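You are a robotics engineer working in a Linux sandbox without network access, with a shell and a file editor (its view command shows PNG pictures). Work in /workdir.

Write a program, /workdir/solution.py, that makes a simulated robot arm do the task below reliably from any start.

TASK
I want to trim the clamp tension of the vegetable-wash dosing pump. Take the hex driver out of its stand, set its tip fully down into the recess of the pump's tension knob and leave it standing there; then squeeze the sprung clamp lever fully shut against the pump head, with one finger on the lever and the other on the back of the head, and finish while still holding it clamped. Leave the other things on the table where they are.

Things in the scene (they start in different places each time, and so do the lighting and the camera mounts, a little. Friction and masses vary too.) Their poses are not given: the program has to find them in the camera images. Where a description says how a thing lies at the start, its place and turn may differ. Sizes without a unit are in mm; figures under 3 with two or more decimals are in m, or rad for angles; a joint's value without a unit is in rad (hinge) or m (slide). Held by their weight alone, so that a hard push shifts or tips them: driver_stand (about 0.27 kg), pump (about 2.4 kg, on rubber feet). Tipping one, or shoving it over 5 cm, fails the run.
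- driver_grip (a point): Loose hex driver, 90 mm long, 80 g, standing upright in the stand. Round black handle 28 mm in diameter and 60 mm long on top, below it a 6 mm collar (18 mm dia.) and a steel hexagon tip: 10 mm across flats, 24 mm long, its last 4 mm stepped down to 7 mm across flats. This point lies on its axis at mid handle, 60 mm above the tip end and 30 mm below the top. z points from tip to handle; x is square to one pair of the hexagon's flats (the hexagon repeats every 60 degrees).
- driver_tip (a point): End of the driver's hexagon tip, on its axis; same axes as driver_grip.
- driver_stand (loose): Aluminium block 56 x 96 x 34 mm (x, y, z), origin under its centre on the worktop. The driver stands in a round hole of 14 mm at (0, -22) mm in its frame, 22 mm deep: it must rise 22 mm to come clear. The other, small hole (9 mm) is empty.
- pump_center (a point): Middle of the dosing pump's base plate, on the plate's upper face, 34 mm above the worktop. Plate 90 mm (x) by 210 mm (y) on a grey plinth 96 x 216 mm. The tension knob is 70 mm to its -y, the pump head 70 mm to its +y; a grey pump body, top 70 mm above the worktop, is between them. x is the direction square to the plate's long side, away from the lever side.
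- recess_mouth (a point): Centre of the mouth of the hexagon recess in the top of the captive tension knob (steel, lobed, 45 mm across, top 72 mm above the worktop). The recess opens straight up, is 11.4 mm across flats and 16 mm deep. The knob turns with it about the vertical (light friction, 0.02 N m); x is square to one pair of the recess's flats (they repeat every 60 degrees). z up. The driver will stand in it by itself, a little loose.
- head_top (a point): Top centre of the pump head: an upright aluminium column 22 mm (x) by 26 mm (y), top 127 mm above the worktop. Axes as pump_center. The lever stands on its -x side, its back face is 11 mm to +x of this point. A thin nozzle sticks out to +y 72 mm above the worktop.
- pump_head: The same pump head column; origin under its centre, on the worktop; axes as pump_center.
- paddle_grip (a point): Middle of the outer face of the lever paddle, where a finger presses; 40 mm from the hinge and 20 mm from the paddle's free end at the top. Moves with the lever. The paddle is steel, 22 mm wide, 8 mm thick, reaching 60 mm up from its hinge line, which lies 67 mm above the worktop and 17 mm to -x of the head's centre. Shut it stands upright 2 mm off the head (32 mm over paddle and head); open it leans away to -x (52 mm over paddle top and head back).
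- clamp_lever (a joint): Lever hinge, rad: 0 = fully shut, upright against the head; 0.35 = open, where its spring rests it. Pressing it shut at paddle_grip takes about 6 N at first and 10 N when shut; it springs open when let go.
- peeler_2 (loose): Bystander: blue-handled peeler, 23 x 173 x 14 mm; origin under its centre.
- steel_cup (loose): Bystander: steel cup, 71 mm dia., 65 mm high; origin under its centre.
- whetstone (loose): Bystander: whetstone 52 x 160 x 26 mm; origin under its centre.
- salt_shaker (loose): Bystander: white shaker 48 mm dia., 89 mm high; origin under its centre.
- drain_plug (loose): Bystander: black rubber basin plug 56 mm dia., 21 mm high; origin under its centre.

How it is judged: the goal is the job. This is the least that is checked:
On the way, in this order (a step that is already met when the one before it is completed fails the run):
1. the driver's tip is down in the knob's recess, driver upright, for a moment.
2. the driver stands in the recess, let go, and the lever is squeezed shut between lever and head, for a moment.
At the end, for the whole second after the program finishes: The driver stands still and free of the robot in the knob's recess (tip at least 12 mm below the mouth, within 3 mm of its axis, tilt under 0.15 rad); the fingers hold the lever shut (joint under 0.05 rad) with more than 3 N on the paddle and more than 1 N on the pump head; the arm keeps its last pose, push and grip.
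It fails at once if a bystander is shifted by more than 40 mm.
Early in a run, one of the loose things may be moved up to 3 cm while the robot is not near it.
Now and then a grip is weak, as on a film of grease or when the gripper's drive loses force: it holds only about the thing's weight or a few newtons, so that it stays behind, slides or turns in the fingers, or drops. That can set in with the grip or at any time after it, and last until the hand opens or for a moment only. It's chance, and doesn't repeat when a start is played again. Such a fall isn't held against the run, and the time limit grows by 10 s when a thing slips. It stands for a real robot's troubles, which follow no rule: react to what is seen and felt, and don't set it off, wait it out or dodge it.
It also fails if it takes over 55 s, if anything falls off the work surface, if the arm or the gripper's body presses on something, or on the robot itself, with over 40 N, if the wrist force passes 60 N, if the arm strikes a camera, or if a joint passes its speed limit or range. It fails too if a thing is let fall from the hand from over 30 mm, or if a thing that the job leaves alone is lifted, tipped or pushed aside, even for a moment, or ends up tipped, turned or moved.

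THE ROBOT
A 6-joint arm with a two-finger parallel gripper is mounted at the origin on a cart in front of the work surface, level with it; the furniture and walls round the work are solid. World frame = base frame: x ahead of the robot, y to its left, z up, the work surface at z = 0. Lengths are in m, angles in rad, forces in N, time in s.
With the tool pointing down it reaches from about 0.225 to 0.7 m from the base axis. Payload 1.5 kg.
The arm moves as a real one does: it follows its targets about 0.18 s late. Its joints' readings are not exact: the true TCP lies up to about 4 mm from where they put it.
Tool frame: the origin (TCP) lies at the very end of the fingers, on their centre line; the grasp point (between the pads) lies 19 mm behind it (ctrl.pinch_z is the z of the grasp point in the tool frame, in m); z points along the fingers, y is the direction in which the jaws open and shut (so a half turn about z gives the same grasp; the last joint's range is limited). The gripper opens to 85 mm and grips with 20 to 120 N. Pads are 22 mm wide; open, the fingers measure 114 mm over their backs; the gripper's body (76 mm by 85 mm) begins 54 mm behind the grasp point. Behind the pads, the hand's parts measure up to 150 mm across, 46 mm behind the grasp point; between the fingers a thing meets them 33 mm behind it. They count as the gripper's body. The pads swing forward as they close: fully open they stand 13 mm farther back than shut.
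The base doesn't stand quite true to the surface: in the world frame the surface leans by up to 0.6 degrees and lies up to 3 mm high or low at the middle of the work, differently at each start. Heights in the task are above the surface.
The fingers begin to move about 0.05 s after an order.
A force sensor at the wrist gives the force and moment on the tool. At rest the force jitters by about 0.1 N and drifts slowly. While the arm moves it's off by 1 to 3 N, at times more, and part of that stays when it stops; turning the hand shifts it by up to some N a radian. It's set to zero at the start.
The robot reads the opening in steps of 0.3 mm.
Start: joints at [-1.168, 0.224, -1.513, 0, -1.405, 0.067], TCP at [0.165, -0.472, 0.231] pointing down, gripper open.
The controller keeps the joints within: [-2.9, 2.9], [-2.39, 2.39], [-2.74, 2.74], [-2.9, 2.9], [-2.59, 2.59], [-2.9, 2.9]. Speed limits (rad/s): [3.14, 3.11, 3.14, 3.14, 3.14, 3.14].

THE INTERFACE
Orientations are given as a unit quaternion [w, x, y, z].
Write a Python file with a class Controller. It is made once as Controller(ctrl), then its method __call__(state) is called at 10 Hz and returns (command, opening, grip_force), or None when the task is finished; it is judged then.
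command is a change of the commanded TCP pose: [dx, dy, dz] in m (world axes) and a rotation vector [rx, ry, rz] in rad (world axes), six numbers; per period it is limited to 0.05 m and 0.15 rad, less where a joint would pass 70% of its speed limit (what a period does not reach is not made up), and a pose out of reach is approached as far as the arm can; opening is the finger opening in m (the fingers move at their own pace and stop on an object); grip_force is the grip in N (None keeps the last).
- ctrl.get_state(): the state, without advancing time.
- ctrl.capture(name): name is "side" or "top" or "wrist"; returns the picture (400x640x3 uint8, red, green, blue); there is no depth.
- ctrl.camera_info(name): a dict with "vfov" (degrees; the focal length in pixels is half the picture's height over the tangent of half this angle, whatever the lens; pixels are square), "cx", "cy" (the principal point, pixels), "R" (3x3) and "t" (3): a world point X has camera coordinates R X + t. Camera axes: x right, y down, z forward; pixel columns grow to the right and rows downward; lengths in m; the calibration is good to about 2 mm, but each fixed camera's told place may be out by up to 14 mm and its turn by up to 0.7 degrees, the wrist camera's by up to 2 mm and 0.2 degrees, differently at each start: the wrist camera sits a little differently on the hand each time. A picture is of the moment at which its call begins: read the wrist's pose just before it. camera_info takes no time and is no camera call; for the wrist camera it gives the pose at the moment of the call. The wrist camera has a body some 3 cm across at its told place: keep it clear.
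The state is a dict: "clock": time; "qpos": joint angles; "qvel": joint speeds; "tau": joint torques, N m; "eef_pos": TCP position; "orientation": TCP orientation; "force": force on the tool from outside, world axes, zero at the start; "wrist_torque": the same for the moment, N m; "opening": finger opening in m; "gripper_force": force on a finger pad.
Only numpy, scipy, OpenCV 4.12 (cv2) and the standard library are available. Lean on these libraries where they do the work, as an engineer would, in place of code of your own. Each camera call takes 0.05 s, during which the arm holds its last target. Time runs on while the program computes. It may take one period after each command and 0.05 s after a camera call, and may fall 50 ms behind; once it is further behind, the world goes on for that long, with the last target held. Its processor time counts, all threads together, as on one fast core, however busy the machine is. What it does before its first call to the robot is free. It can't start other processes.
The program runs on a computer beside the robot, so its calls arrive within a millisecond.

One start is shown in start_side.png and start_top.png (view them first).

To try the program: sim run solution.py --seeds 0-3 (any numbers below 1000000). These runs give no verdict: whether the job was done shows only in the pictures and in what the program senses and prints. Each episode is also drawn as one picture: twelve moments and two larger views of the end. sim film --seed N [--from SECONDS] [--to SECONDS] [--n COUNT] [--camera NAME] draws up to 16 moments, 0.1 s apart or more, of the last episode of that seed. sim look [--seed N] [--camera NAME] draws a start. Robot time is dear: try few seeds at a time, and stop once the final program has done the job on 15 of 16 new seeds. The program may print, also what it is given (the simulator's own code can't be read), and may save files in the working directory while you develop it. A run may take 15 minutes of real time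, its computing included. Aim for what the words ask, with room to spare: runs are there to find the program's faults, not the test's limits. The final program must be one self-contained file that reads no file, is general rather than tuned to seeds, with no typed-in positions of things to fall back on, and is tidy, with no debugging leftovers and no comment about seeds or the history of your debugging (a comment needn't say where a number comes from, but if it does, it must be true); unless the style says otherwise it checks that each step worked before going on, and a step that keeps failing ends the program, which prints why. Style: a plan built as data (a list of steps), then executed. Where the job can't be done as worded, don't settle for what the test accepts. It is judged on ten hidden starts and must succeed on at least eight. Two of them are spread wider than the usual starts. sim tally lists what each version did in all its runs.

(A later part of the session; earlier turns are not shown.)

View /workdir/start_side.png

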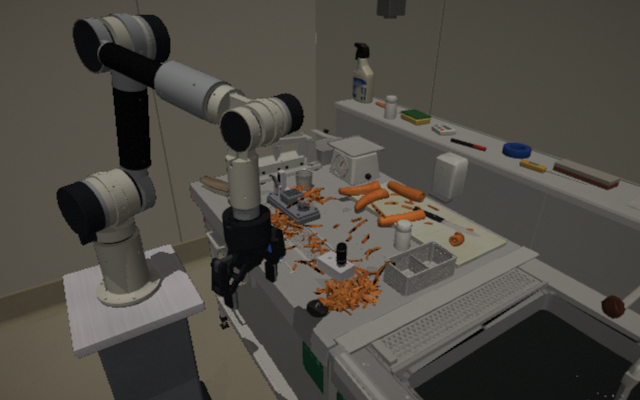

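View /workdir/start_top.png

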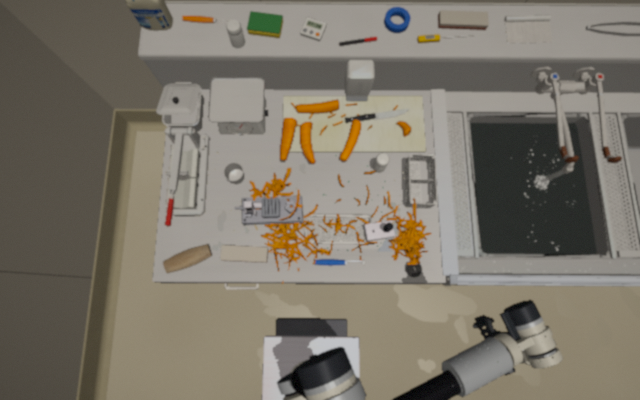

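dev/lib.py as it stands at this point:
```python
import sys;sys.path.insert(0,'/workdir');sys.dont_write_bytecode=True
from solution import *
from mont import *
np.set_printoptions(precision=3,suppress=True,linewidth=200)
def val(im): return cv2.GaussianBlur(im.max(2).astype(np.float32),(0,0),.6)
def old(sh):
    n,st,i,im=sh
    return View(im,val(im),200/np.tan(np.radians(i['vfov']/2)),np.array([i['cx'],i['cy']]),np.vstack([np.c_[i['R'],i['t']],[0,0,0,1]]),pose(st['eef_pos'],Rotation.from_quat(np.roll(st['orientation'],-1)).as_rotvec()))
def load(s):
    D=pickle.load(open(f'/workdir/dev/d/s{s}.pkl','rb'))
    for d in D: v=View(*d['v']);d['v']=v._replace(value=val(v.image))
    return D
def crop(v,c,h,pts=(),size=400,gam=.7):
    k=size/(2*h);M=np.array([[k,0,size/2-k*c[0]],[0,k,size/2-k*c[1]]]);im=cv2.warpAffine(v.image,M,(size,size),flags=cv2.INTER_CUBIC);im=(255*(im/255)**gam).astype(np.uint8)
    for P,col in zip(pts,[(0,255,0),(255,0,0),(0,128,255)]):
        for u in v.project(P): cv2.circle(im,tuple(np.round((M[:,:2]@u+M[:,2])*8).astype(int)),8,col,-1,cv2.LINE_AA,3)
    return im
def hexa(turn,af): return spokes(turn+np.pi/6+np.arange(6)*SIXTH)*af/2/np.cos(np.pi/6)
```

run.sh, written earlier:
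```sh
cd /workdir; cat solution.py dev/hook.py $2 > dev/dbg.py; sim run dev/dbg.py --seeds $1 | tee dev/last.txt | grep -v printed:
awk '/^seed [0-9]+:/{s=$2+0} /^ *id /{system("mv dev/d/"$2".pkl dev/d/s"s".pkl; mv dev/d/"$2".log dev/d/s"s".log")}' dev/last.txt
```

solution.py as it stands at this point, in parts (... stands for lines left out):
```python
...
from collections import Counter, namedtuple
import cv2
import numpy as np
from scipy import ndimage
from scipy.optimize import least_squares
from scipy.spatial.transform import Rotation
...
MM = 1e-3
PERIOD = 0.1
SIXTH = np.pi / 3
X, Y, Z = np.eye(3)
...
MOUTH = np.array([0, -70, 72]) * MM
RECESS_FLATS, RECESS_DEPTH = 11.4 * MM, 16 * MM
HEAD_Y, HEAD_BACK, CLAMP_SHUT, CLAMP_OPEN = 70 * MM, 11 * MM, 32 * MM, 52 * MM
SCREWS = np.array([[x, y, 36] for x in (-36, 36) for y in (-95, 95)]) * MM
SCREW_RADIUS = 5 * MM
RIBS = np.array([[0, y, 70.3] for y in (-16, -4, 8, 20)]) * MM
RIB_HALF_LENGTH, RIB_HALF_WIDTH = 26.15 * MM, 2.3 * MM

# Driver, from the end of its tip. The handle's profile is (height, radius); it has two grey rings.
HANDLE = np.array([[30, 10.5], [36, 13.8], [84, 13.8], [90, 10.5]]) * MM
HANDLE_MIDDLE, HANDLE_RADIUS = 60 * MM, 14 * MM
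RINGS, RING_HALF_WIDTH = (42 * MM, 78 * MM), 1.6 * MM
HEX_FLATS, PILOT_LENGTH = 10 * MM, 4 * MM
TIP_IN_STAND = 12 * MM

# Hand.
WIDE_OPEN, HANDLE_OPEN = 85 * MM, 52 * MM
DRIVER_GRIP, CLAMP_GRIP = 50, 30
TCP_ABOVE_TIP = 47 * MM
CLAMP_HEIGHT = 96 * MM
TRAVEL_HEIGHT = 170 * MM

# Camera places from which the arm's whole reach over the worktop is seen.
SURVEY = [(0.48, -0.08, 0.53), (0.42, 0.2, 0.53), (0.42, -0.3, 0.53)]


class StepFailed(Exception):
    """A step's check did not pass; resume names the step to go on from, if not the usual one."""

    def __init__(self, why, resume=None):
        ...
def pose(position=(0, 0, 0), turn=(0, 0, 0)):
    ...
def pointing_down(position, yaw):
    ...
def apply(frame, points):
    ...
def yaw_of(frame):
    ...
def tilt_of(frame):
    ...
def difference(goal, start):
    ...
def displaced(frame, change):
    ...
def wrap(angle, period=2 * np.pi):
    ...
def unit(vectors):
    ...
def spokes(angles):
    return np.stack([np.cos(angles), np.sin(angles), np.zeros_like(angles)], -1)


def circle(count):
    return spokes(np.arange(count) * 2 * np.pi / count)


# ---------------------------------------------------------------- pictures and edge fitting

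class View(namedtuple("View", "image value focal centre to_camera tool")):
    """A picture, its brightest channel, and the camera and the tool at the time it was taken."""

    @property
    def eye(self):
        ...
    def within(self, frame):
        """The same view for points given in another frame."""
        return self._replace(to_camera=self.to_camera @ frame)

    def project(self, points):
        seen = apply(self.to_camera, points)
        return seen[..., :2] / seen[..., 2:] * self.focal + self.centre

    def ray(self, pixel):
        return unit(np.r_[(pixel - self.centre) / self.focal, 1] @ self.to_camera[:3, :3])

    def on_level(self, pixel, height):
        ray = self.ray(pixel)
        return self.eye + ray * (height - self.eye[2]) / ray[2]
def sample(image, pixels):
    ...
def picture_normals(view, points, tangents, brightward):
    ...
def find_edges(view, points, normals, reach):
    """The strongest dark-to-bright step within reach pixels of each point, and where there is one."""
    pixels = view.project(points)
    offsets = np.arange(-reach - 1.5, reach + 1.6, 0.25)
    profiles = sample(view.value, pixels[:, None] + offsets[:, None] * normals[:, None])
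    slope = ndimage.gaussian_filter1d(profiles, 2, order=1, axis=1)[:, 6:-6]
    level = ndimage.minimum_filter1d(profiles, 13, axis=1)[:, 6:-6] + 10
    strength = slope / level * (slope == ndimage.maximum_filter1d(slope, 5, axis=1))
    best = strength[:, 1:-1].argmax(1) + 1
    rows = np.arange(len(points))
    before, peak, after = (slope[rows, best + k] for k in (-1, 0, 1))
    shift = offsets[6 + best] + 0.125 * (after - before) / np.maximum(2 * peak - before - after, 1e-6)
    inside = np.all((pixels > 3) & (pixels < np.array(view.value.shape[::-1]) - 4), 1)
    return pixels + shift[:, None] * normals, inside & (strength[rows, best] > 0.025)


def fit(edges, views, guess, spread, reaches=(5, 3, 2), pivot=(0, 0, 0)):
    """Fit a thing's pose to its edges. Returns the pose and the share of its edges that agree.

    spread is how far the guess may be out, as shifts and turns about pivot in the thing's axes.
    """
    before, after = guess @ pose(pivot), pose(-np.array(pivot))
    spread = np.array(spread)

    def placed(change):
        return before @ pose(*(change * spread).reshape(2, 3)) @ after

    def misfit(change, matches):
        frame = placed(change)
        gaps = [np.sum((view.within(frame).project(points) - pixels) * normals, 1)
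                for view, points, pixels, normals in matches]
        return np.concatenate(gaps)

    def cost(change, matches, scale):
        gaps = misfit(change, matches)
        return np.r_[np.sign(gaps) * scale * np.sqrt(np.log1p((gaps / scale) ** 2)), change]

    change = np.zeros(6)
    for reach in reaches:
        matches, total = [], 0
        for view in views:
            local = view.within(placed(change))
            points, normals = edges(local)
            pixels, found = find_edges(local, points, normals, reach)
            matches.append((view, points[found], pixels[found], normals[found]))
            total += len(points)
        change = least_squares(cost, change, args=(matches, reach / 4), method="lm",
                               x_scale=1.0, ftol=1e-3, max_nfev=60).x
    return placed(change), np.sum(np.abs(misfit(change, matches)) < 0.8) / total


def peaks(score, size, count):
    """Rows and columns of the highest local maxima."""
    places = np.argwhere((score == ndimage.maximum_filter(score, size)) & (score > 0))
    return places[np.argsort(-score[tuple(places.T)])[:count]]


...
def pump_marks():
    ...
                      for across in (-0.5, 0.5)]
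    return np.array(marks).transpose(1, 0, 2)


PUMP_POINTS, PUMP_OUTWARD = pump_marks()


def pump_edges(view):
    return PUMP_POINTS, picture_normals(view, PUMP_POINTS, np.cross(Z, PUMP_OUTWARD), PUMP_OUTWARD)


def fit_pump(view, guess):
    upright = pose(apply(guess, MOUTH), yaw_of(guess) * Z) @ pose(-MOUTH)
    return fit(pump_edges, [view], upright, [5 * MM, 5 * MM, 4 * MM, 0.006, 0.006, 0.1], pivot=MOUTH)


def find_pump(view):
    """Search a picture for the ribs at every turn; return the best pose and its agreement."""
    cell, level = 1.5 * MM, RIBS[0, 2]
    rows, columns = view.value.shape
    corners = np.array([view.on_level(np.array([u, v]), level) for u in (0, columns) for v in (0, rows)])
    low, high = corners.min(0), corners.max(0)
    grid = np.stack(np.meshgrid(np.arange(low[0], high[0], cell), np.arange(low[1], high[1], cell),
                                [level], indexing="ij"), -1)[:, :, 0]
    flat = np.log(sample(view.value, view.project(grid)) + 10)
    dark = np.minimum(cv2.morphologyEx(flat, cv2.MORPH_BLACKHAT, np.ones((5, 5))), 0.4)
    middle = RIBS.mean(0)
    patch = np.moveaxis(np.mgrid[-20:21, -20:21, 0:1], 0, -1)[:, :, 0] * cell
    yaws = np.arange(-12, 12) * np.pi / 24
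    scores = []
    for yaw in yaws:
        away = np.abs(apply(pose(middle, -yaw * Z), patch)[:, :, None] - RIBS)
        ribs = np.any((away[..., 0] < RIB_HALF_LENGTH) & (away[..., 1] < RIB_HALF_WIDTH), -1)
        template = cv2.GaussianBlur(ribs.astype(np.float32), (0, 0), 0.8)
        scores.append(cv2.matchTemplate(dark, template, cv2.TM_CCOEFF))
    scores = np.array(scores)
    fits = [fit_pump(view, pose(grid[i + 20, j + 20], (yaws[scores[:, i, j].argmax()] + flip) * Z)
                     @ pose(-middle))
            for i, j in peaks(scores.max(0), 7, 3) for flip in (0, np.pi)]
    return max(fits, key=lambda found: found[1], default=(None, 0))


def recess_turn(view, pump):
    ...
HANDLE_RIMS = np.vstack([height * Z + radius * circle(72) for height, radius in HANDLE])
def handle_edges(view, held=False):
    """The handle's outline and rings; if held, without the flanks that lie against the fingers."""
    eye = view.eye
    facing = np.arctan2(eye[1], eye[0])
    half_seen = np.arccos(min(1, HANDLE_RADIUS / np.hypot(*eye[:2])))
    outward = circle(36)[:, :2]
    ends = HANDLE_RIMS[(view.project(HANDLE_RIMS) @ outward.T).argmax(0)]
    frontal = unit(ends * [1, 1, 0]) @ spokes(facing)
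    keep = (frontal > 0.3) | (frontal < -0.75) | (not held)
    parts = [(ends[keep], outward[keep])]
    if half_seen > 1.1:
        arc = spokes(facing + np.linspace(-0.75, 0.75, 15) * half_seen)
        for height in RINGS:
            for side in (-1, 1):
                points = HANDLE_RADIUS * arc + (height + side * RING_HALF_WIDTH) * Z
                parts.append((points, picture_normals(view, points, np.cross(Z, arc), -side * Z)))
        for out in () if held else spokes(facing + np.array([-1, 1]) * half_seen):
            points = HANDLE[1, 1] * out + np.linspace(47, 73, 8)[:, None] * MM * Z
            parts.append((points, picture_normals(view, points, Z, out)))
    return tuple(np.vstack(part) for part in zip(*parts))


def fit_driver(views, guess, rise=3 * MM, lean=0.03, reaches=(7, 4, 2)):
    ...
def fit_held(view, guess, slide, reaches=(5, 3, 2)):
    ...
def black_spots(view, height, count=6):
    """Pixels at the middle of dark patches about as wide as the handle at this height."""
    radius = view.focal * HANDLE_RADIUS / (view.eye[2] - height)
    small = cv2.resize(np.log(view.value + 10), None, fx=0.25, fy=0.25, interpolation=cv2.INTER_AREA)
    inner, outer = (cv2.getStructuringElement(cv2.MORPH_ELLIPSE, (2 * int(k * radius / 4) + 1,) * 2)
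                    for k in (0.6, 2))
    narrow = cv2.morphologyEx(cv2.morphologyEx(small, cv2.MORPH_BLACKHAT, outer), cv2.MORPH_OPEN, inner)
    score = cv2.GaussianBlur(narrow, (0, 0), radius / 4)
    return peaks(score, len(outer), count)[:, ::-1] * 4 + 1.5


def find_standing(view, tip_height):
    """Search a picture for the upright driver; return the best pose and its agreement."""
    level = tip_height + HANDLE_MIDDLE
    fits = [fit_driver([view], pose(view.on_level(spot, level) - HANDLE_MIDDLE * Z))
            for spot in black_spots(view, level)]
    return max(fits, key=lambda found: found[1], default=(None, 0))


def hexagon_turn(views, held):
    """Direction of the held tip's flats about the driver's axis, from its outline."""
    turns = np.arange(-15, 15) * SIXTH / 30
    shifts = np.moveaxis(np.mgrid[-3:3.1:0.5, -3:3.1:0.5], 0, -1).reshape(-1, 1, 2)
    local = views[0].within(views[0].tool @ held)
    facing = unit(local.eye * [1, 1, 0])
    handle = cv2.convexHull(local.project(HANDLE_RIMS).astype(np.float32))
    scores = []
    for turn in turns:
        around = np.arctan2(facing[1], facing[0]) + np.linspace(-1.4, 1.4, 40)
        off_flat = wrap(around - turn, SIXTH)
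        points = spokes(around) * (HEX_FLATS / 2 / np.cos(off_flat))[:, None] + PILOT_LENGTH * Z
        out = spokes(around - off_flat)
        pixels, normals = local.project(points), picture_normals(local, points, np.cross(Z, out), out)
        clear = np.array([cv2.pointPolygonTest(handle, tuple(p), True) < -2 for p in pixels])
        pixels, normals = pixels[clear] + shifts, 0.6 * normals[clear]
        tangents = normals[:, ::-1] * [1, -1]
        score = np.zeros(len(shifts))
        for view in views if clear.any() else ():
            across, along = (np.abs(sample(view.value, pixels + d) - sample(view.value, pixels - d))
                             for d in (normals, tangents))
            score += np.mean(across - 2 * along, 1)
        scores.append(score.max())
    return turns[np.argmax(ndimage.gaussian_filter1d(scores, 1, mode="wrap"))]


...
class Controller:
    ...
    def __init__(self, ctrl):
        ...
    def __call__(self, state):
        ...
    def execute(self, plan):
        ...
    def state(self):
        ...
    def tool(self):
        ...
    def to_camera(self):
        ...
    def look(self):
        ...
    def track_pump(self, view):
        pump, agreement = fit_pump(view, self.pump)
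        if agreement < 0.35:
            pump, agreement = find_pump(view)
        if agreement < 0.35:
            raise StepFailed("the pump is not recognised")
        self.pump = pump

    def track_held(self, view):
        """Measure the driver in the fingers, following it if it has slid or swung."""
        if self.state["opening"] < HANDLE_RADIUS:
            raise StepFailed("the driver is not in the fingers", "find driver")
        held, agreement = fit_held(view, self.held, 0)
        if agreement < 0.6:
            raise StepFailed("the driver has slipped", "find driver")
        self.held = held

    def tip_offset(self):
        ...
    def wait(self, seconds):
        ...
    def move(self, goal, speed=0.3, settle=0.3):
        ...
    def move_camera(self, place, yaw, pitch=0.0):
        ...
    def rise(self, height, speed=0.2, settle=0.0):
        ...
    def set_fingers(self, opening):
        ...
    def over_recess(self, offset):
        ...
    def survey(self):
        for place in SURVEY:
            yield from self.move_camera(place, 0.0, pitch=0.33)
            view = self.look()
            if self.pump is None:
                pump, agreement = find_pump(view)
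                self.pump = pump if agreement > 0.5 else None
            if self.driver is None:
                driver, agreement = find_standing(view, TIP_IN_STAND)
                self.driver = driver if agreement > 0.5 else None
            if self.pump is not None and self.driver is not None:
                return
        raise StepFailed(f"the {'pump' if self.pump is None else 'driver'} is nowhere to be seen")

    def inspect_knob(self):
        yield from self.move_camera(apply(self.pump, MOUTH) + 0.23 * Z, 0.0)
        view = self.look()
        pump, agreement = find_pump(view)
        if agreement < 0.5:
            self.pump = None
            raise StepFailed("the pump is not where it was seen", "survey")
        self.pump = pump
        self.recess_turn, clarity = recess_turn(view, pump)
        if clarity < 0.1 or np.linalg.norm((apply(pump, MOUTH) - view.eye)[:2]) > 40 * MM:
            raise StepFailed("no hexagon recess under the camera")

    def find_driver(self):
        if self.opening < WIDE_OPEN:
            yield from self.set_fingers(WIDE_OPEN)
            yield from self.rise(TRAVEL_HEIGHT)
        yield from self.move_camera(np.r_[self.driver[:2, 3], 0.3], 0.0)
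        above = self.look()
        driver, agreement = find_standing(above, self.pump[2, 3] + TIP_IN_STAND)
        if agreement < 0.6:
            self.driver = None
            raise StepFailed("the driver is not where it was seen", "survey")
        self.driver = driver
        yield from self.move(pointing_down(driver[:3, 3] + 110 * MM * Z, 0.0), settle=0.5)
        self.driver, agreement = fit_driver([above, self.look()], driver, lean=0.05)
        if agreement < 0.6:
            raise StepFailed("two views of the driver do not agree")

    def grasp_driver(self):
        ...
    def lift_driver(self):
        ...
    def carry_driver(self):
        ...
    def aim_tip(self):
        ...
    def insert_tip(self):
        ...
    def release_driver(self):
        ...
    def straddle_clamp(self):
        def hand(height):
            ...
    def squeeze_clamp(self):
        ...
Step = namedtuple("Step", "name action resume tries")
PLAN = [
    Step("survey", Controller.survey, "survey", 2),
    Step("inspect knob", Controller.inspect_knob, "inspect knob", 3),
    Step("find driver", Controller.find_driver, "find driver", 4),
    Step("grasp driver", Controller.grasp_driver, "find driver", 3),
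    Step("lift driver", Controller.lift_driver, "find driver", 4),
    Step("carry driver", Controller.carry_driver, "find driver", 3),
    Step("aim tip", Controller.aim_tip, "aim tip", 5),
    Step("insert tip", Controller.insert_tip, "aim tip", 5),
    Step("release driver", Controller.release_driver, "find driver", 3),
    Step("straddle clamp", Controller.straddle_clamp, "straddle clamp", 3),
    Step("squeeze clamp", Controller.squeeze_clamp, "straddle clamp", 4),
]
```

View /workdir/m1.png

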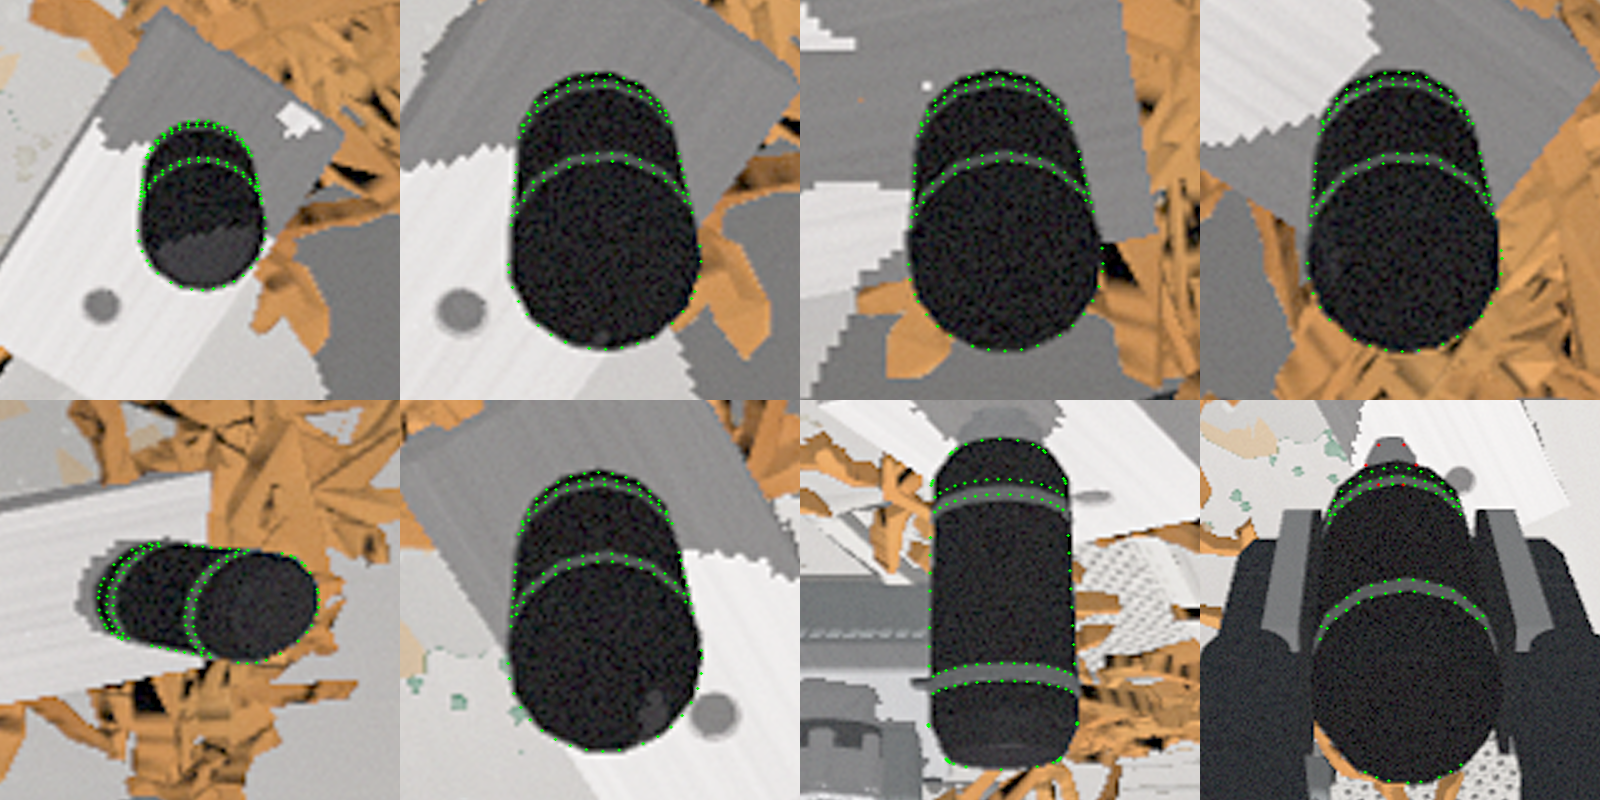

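```bash
cd /workdir/dev; cat > t4.py <<'E'
from lib import *
import solution as S
A=[old(s) for s in pickle.load(open('d/e1.pkl','rb'))];B=[old(s) for s in pickle.load(open('d/e2.pkl','rb'))]
items=[]
for v in A[3:7]+[B[2]]:
    p,a=find_standing(v,.013);items.append([v,p,False])
for v in (B[0],B[1]): items.append([v,fit_driver([v],p)[0],False])
h0=np.linalg.inv(B[4].tool)@p@pose(turn=-1.9*Z);v=B[5];items.append([v,v.tool@fit_held(v,h0,.005)[0],True])
def geom(q,pts,ref):
    # move pts defined under ref params to q params
    def lv(q):
        r0,h1,r1,h2,r3,a,b,w,rr=q
        return np.array([[30,r0],[h1,r1],[h2,r1],[90,r3],[a-w,rr],[a+w,rr],[b-w,rr],[b+w,rr]])*MM
    L0,L1=lv(ref),lv(q);o=pts.copy();rad=unit(pts*[1,1,0])
    o=rad*L1[1,1]+pts*Z
    for l0,l1 in zip(L0,L1):
        m=abs(pts[:,2]-l0[0])<1e-7;o[m]=rad[m]*l1[1]+l1[0]*Z
    m=pts[:,2]<.01;o[m]=pts[m]
    return o
q=np.array([10.5,36,13.8,84,10.5,42,78,1.6,14.])
for it in range(6):
    S.HANDLE=np.array([[30,q[0]],[q[1],q[2]],[q[3],q[2]],[90,q[4]]])*MM;S.RINGS=q[5:7]*MM;S.RING_HALF_WIDTH=q[7]*MM;S.HANDLE_RADIUS=q[8]*MM
    S.HANDLE_RIMS=np.vstack([h*Z+r*circle(72) for h,r in S.HANDLE])
    M=[]
    for v,p,held in items:
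        l=v.within(p);P,N=handle_edges(l,held)
        if held:
            ar=np.linspace(-1.3,1.3,40);of=wrap(ar-.03,SIXTH);T=spokes(ar)*(.005/np.cos(of))[:,None]+.004*Z;out=spokes(ar-of);P=np.vstack([P,T]);N=np.vstack([N,picture_normals(l,T,np.cross(Z,out),out)])
        px,ok=find_edges(l,P,N,4 if it<2 else 2);M.append((P[ok],px[ok],N[ok]))
    def res(x):
        return np.hstack([((v.within(p@pose(d[:3]*MM,[d[3]*.01,d[4]*.01,0])).project(geom(x[:9],P,q))-px)*N).sum(1) for (v,p,_),(P,px,N),d in zip(items,M,x[9:].reshape(-1,5))]+[(x[2]-13.85)*3])
    r=least_squares(res,np.r_[q,np.zeros(5*len(items))],loss='cauchy',f_scale=.5);q=r.x[:9]
    for i,d in zip(items,r.x[9:].reshape(-1,5)): i[1]=i[1]@pose(d[:3]*MM,[d[3]*.01,d[4]*.01,0])
    print(q,np.median(abs(r.fun)),np.mean(abs(r.fun)<.8))
o=[]
for (v,p,h),(P,_,_) in zip(items,M): print(p[:3,3]*1e3,p[:3,2]);o.append(crop(v,v.project(apply(p,.06*Z)),75,[apply(p,P)]))
print(np.linalg.inv(v.tool)@p)
mont(o,'../m1.png',4)
E
python3 t4.py
```

View /workdir/m1.png

```text
[10.539 35.863 13.749 83.55  10.495 43.985 78.25   1.627 14.019] 0.21541967988302776 0.8625429553264605
[10.498 35.659 13.789 83.113 10.544 44.067 78.262  1.631 14.101] 0.2102078136961829 0.8827586206896552
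[10.517 35.634 13.816 83.05  10.648 43.767 77.959  1.677 13.869] 0.2023013271808498 0.9523255813953488
[10.469 35.632 13.807 83.049 10.629 43.752 77.902  1.677 13.858] 0.1966552352488603 0.960233918128655
[10.457 35.642 13.809 83.069 10.638 43.768 77.927  1.676 13.857] 0.20058224046404183 0.9626168224299065
[10.455 35.639 13.811 83.063 10.638 43.774 77.934  1.677 13.864] 0.1995129015693319 0.9614035087719298
[ 473.223 -306.102   15.627] [-0.007 -0.003  1.   ]
[ 474.026 -306.896   16.601] [-0.002 -0.005  1.   ]
[ 475.032 -307.133   16.497] [-0.001  0.     1.   ]
[ 474.095 -306.054   14.486] [-0.01 -0.01  1.  ]
[ 473.816 -304.84    16.62 ] [-0.01  -0.004  1.   ]
[ 472.052 -305.662   15.074] [-0.005 -0.008  1.   ]
[ 472.394 -305.078   14.586] [-0.003 -0.008  1.   ]
[ 472.524 -304.321  104.065] [-0.007 -0.004  1.   ]
[[ 1.     0.     0.007 -0.002]
 [ 0.    -1.     0.006  0.001]
 [ 0.007 -0.006 -1.     0.046]
 [ 0.     0.     0.     1.   ]]
```

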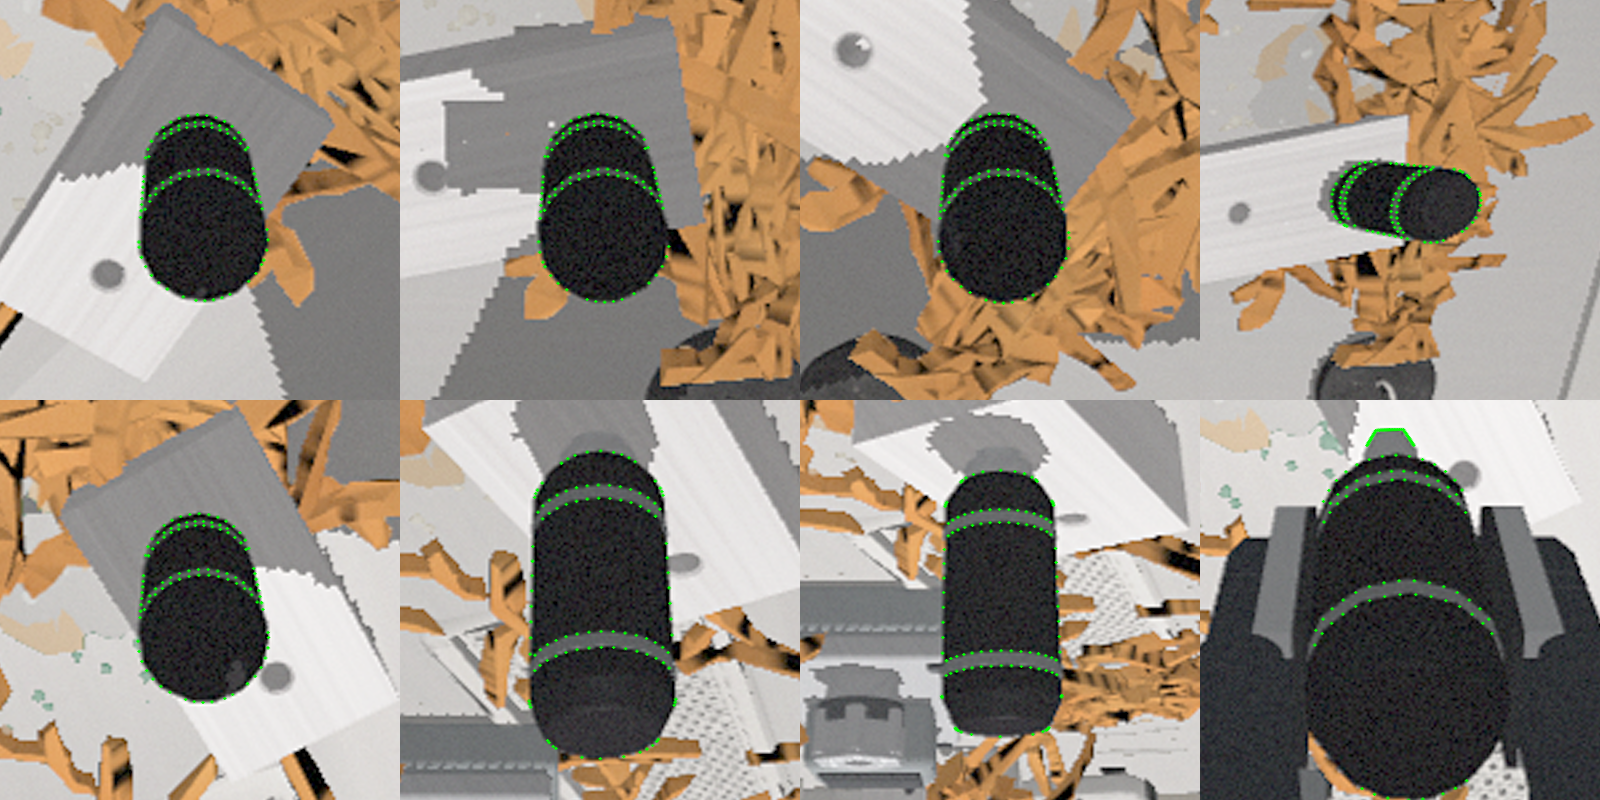

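```bash
cd /workdir; python3 - <<'E'
s=open('solution.py').read()
s=s.replace("[[30, 10.5], [36, 13.8], [84, 13.8], [90, 10.5]]","[[30, 10.5], [35.6, 13.8], [83.1, 13.8], [90, 10.6]]").replace("60 * MM, 14 * MM","60 * MM, 13.85 * MM").replace("(42 * MM, 78 * MM), 1.6 * MM","(43.8 * MM, 77.9 * MM), 1.7 * MM")
s=s.replace("fit_held(view, self.held, 0)","fit_held(view, self.held, 2 * MM)")
open('solution.py','w').write(s)
E
bash dev/run.sh 0-2; grep -v '^  \.' dev/d/s0.log
```

```text
seed 0: ran (10.89 s, 0.69 s of it while the program computed)
  peaks (forces smoothed over 0.04 s; joint_speed as a share of its limit): {'wrist_N': 1.29, 'joint_speed': 0.32}
    id 673561
    3.8 s: 'inspect knob' failed: the pump is not where it was seen
    6.7 s: 'inspect knob' failed: the pump is not where it was seen
    9.6 s: 'inspect knob' failed: the pump is not where it was seen
    Giving up: 'inspect knob' failed 3 times.
seed 1: ran (12.48 s, 0.48 s of it while the program computed)
  peaks (forces smoothed over 0.04 s; joint_speed as a share of its limit): {'wrist_N': 1.15, 'joint_speed': 0.49}
    id 829026
    6.1 s: 'survey' failed: the driver is nowhere to be seen
    11.2 s: 'survey' failed: the driver is nowhere to be seen
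    Giving up: 'survey' failed 2 times.
seed 2: ran (16.84 s, 0.99 s of it while the program computed)
  peaks (forces smoothed over 0.04 s; joint_speed as a share of its limit): {'wrist_N': 1.29, 'joint_speed': 0.49}
    id 738149
    3.8 s: 'inspect knob' failed: the pump is not where it was seen
    10.9 s: 'inspect knob' failed: the pump is not where it was seen
    15.5 s: 'inspect knob' failed: the pump is not where it was seen
    Giving up: 'inspect knob' failed 3 times.
seed 0 drawn, picture: /workdir/pics/film_7_0.png
seed 1 drawn, picture: /workdir/pics/film_7_1.png
seed 2 drawn, picture: /workdir/pics/film_7_2.png
3 run
0.00 == survey
     find_pump v0 [627.35 -40.84   4.23] z[-0. -0.  1.] yaw -0.341 ag 0.83 (0.16s)
     find_standing v0 [ 473.62 -306.33   12.45] z[-0.   -0.02  1.  ] yaw -0.000 ag 0.74 (0.06s)
2.33 == inspect knob
     find_pump v1 [618.58 -45.92   1.63] z[-0.  0.  1.] yaw 2.791 ag 0.30 (0.10s)
FAILED the pump is not where it was seen
3.77 == survey
     find_pump v2 [629.87 -57.67   5.01] z[-0. -0.  1.] yaw -0.342 ag 0.86 (0.14s)
5.25 == inspect knob
     find_pump v3 [618.03 -48.42   0.81] z[-0. -0.  1.] yaw 2.771 ag 0.24 (0.10s)
FAILED the pump is not where it was seen
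6.68 == survey
     find_pump v4 [629.99 -57.76   4.75] z[-0. -0.  1.] yaw -0.341 ag 0.86 (0.12s)
8.14 == inspect knob
     find_pump v5 [616.44 -52.29   1.2 ] z[-0. -0.  1.] yaw -0.370 ag 0.24 (0.11s)
FAILED the pump is not where it was seen
```

```bash
cd /workdir/dev; grep -v '^  \.' d/s1.log d/s2.log; python3 -c "
from lib import *
mont([load(s)[i]['v'].image for s,i in [(0,0),(0,1),(0,3),(1,0),(2,0),(2,1)]],'../m1.png')"
```

View /workdir/m1.png

```text
d/s1.log:0.00 == survey
d/s1.log:     find_pump v0 [500.17  20.14   1.86] z[ 0. -0.  1.] yaw 0.313 ag 0.90 (0.16s)
d/s1.log:     find_standing v0 [ 519.06 -244.14   13.18] z[ 0.   -0.01  1.  ] yaw 0.000 ag 0.46 (0.07s)
d/s1.log:     find_standing v1 [663.3  284.78  12.07] z[0.01 0.01 1.  ] yaw -0.000 ag 0.21 (0.07s)
d/s1.log:     find_standing v2 [ 382.04 -353.98   11.99] z[ 0.02 -0.    1.  ] yaw 0.000 ag 0.20 (0.07s)
d/s1.log:FAILED the driver is nowhere to be seen
d/s1.log:6.06 == survey
d/s1.log:     find_standing v3 [ 518.84 -243.95   13.34] z[ 0.01 -0.01  1.  ] yaw 0.000 ag 0.46 (0.07s)
d/s1.log:     find_standing v4 [264.6  340.09  12.31] z[0.01 0.02 1.  ] yaw -0.000 ag 0.18 (0.07s)
d/s1.log:     find_standing v5 [ 268.57 -162.41   13.02] z[-0.    0.05  1.  ] yaw 0.000 ag 0.21 (0.06s)
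d/s1.log:FAILED the driver is nowhere to be seen
d/s2.log:0.00 == survey
d/s2.log:     find_pump v0 [597.16  29.59   1.11] z[-0. -0.  1.] yaw -0.290 ag 0.81 (0.16s)
d/s2.log:     find_standing v0 [ 553.04 -196.69   12.37] z[ 0. -0.  1.] yaw 0.000 ag 0.63 (0.07s)
d/s2.log:2.34 == inspect knob
d/s2.log:     find_pump v1 [ 538.71 -287.37   -0.61] z[-0.  0.  1.] yaw 1.588 ag 0.06 (0.07s)
d/s2.log:FAILED the pump is not where it was seen
d/s2.log:3.75 == survey
d/s2.log:     find_pump v2 [616.57  38.09   1.03] z[0. 0. 1.] yaw -0.291 ag 0.45 (0.16s)
d/s2.log:     find_pump v3 [611.14  42.47   3.87] z[-0. -0.  1.] yaw -0.271 ag 0.49 (0.15s)
d/s2.log:     find_pump v4 [613.53  37.73  -2.32] z[-0.  0.  1.] yaw -0.295 ag 0.62 (0.14s)
d/s2.log:9.07 == inspect knob
d/s2.log:     find_pump v5 [600.21  18.94  -0.4 ] z[0. 0. 1.] yaw -0.263 ag 0.22 (0.08s)
d/s2.log:FAILED the pump is not where it was seen
d/s2.log:10.88 == survey
d/s2.log:     find_pump v6 [617.8   38.81  -1.43] z[ 0. -0.  1.] yaw -0.284 ag 0.42 (0.13s)
d/s2.log:     find_pump v7 [611.06  42.54   4.17] z[-0. -0.  1.] yaw -0.271 ag 0.51 (0.14s)
d/s2.log:13.92 == inspect knob
d/s2.log:     find_pump v8 [605.03  18.31   0.77] z[0. 0. 1.] yaw 2.851 ag 0.22 (0.09s)
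d/s2.log:FAILED the pump is not where it was seen
```

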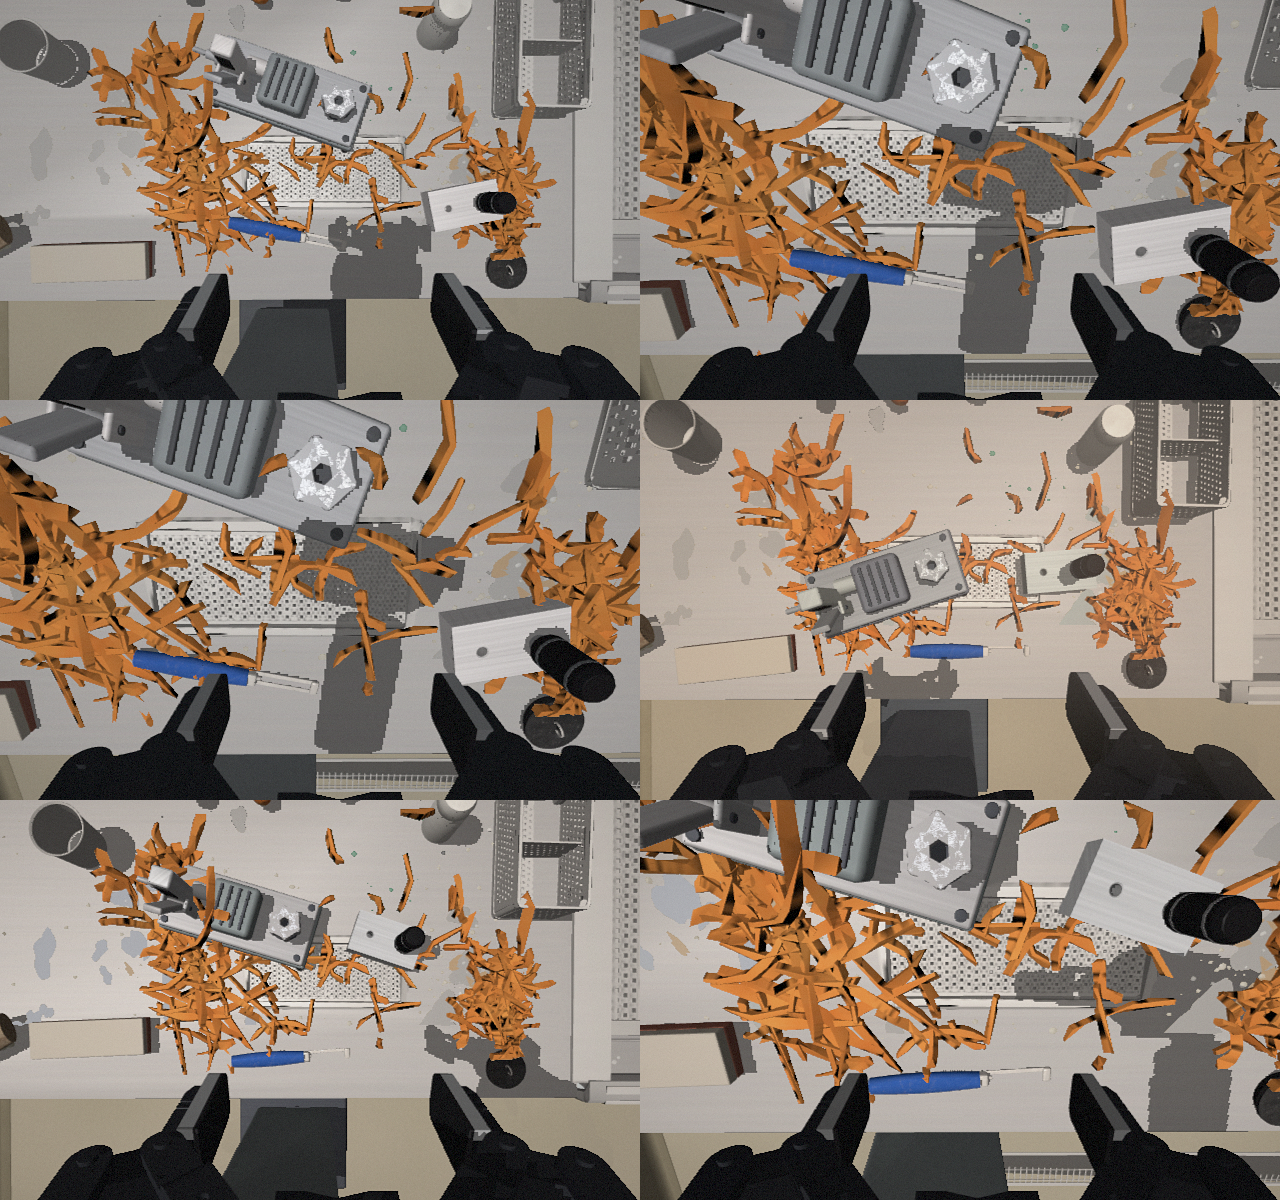

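```bash
cd /workdir; python3 - <<'E'
s=open('solution.py').read()
def rep(a,b):
    global s
    assert a in s,a
    s=s.replace(a,b)
rep('''    """The strongest dark-to-bright step within reach pixels of each point, and where there is one."""''','''    """The strongest dark-to-bright step within reach pixels of each point, and whether there is one."""''')
rep('''    inside = np.all((pixels > 3) & (pixels < np.array(view.value.shape[::-1]) - 4), 1)
    return pixels + shift[:, None] * normals, inside & (strength[rows, best] > 0.025)''','''    return pixels + shift[:, None] * normals, view.shows(pixels) & (strength[rows, best] > 0.025)''')
rep('''    def ray(self, pixel):''','''    def shows(self, pixels):
        return np.all((pixels > 3) & (pixels < np.array(self.value.shape[::-1]) - 4), -1)

    def littered(self, pixels):
        """Which of an array of pixels are strongly coloured: peelings, not the grey pump."""
        colour = sample(self.image, pixels).astype(np.int16)
        return colour[..., 0] > 1.6 * colour[..., 2] + 10

    def ray(self, pixel):''')
rep("np.sum(np.abs(misfit(change, matches)) < 0.8) / total","np.sum(np.abs(misfit(change, matches)) < 0.8) / max(total, least)")
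rep("reaches=(5, 3, 2), pivot=(0, 0, 0)):","reaches, pivot, least=1):")
rep('''about pivot in the thing's axes.
''','''about pivot in the thing's axes.
    If fewer than least edge points are in sight, the missing ones count as not agreeing.
''')
a=s.index("def pump_edges");b=s.index("def find_pump")
s=s[:a]+'''def pump_edges(view, turn):
    """The marks that are in sight, and the near rim of the recess if its turn is known."""
    points, outward = PUMP_POINTS, PUMP_OUTWARD
    if turn is not None:
        rim, out = hexagon(np.arange(36) * np.pi / 18 + turn + np.pi / 36, RECESS_FLATS, turn)
        near = out @ unit(view.eye - MOUTH) > -0.05
        points, outward = np.vstack([points, MOUTH + rim[near]]), np.vstack([outward, out[near]])
    pixels, normals = view.project(points), picture_normals(view, points, np.cross(Z, outward), outward)
    beside = pixels[:, None] + np.array([-2, 0, 2])[:, None] * normals[:, None]
    clear = view.shows(pixels) & ~view.littered(beside).any(1)
    return points[clear], normals[clear]


def fit_pump(view, guess, turn=None, rise=4 * MM, swing=0.1):
    upright = pose(apply(guess, MOUTH), yaw_of(guess) * Z) @ pose(-MOUTH)
    return fit(lambda local: pump_edges(local, turn), [view], upright,
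               [5 * MM, 5 * MM, rise, 0.006, 0.006, swing], (6, 3, 2), MOUTH, least=90)


'''+s[b:]
rep('''            pixels, found = find_edges(local, points, normals, reach)
''','''            if not len(points):
                return guess, 0.0
            pixels, found = find_edges(local, points, normals, reach)
''')
rep('''# ---------------------------------------------------------------- pictures''','''def hexagon(angles, across_flats, turn):
    """Points of a hexagon's outline in the given directions, and its outward normals there."""
    off_flat = wrap(angles - turn, SIXTH)
    return spokes(angles) * (across_flats / 2 / np.cos(off_flat))[:, None], spokes(angles - off_flat)


# ---------------------------------------------------------------- pictures''')
rep('''        around = np.arctan2(facing[1], facing[0]) + np.linspace(-1.4, 1.4, 40)
        off_flat = wrap(around - turn, SIXTH)
        points = spokes(around) * (HEX_FLATS / 2 / np.cos(off_flat))[:, None] + PILOT_LENGTH * Z
        out = spokes(around - off_flat)
''','''        points, out = hexagon(near_side, HEX_FLATS, turn)
        points += PILOT_LENGTH * Z
''')
rep("    facing = unit(local.eye * [1, 1, 0])\n","    near_side = np.arctan2(local.eye[1], local.eye[0]) + np.linspace(-1.4, 1.4, 40)\n")
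rep('''    flat = np.log(sample(view.value, view.project(grid)) + 10)
    dark = np.minimum(cv2.morphologyEx(flat, cv2.MORPH_BLACKHAT, np.ones((5, 5))), 0.4)
''','''    pixels = view.project(grid)
    flat = np.log(sample(view.value, pixels) + 10)
    dark = np.minimum(cv2.morphologyEx(flat, cv2.MORPH_BLACKHAT, np.ones((5, 5))), 0.4)
    dark[ndimage.maximum_filter(view.littered(pixels), 3) | ~view.shows(pixels)] = 0.1
''')
rep('''    fits = [fit_pump(view, pose(grid[i + 20, j + 20], (yaws[scores[:, i, j].argmax()] + flip) * Z)
                     @ pose(-middle))
            for i, j in peaks(scores.max(0), 7, 3) for flip in (0, np.pi)]
    return max(fits, key=lambda found: found[1], default=(None, 0))
''','''    rib_sets = [pose(grid[i + 20, j + 20], yaws[scores[:, i, j].argmax()] * Z)
                for i, j in peaks(scores.max(0), 25, 2)]
    # The ribs look the same half a turn round and, if some are covered, a rib or two further on.
    pitch = RIBS[1] - RIBS[0]
    return best_fit(fit_pump(view, ribs @ pose(slip * pitch, flip * Z) @ pose(-middle))
                    for ribs in rib_sets for flip in (0, np.pi) for slip in (-1, 0, 1))
''')
rep("a rib or two further","one rib further")
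rep('''def peaks(''','''def best_fit(fits):
    return max(fits, key=lambda found: found[1], default=(None, 0.0))


def peaks(''')
rep('''    fits = [fit_driver([view], pose(view.on_level(spot, level) - HANDLE_MIDDLE * Z))
            for spot in black_spots(view, level)]
    return max(fits, key=lambda found: found[1], default=(None, 0))
''','''    return best_fit(fit_driver([view], pose(view.on_level(spot, level) - HANDLE_MIDDLE * Z))
                    for spot in black_spots(view, level))
''')
rep('''    if half_seen > 1.1:
        arc =''','''    ring_pixels = 2 * RING_HALF_WIDTH * view.focal * np.hypot(*eye[:2]) / np.sum((eye - HANDLE_MIDDLE * Z) ** 2)
    if ring_pixels > 1.8:
        arc =''')
rep('''        for out in () if held else spokes''','''    if half_seen > 1.1 and not held:
        for out in spokes''')
rep('''    return peaks(score, len(outer), count)''','''    fingers = int(view.project(view.tool[:3, 3])[1] / 4)
    score[fingers:] = 0
    return peaks(score, len(outer), count)''')
rep("apply(self.pump, MOUTH) + 0.23 * Z, 0.0)","apply(self.pump, MOUTH) + 0.26 * Z, 0.0, CAMERA_PITCH)")
rep("pitch=0.33)","CAMERA_PITCH)")
rep("TRAVEL_HEIGHT = 170 * MM\n","TRAVEL_HEIGHT = 170 * MM\nCAMERA_PITCH = 0.33   # the hand's pitch at which the wrist camera looks straight down\n")
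rep('''        pump, agreement = fit_pump(view, self.pump)
        if agreement < 0.35:
            pump, agreement = find_pump(view)
        if agreement < 0.35:''','''        pump, agreement = fit_pump(view, self.pump, self.recess_turn, MM, 0.01)
        if agreement < 0.5:
            pump, agreement = best_fit([(pump, agreement), find_pump(view)])
        if agreement < 0.35:''')
rep("np.r_[self.driver[:2, 3], 0.3], 0.0)","np.r_[self.driver[:2, 3], 0.31] + 20 * MM * X, 0.0)")
open('solution.py','w').write(s)
E
cd dev; python3 -c "
from lib import *
import time
for s in range(3):
  for i,d in enumerate(load(s)):
    t=time.time();p,a=find_pump(d['v']);t=time.time()-t;q,b=find_standing(d['v'],.012);print(s,i,d['step'],p[:3,3]*1e3,round(yaw_of(p),3),round(a,2),round(t,2),np.round(recess_turn(d['v'],p),2),q[:3,3]*1e3,round(b,2))"
```

```text
0 0 survey [627.178 -40.734   4.818] -0.34 0.85 0.2 [-0.07  0.15] [ 473.659 -305.608   12.767] 1.0
0 1 inspect knob [615.4   -31.354   0.515] 2.787 0.31 0.16 [0.1 0.8] [ 473.347 -306.452   14.517] 0.91
0 2 survey [629.88  -57.669   5.008] -0.342 0.86 0.18 [-0.05  0.16] [ 473.692 -305.588   12.984] 0.96
0 3 inspect knob [616.991 -53.414   3.333] -0.351 0.39 0.15 [0.04 0.25] [ 473.233 -306.347   14.569] 0.96
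0 4 survey [629.993 -57.754   4.747] -0.341 0.86 0.19 [-0.07  0.17] [ 473.955 -305.903   12.621] 0.96
0 5 inspect knob [617.008 -53.501   3.589] -0.35 0.4 0.14 [-0.03  0.21] [ 473.27  -306.388   14.631] 0.95
1 0 survey [500.172  20.136   1.863] 0.313 0.9 0.18 [-0.46  0.28] [ 519.094 -244.443   12.843] 0.96
1 1 survey [498.648  22.939   0.817] 0.313 0.97 0.19 [-0.44  0.23] [ 506.853 -219.81    12.564] 0.31
1 2 survey [523.39    7.554   1.175] 0.312 0.95 0.19 [0.52 0.33] [ 518.838 -246.126   12.692] 0.98
1 3 survey [523.409   9.935   2.025] 0.313 0.94 0.18 [-0.39  0.14] [ 519.038 -244.193   13.046] 0.96
1 4 survey [521.825  12.659   0.518] 0.313 0.99 0.19 [-0.5   0.12] [ 507.143 -219.243   12.585] 0.29
1 5 survey [523.451   7.632   1.028] 0.311 0.94 0.19 [-0.48  0.25] [ 518.918 -246.153   12.674] 0.96
2 0 survey [597.161  29.581   1.096] -0.29 0.97 0.18 [-0.22  0.28] [ 553.502 -197.259   11.77 ] 0.98
2 1 inspect knob [590.164  38.857  -0.665] 2.866 0.31 0.15 [-0.46  0.36] [ 553.207 -196.01    12.818] 0.88
2 2 survey [612.163  39.578   1.457] -0.291 0.95 0.2 [-0.25  0.39] [ 553.719 -197.24    11.637] 0.96
2 3 survey [610.059  42.128  -0.042] -0.293 0.89 0.18 [-0.17  0.21] [ 550.884 -192.316   11.726] 0.58
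2 4 survey [613.047  37.674  -1.866] -0.29 0.83 0.16 [-0.22  0.32] [ 554.333 -199.263   11.876] 1.0
2 5 inspect knob [606.637  45.318   3.41 ] 2.866 0.38 0.14 [0.13 0.72] [ 553.172 -195.993   12.529] 0.92
2 6 survey [612.076  39.573   1.545] -0.29 0.95 0.19 [-0.26  0.42] [ 553.615 -197.164   11.825] 0.98
2 7 survey [610.054  42.141  -0.039] -0.292 0.89 0.18 [-0.23  0.25] [ 551.012 -192.707   11.821] 0.6
2 8 inspect knob [611.169  40.683   1.227] -0.289 0.75 0.15 [-0.2   0.62] [ 553.186 -196.086   12.231] 0.91
```

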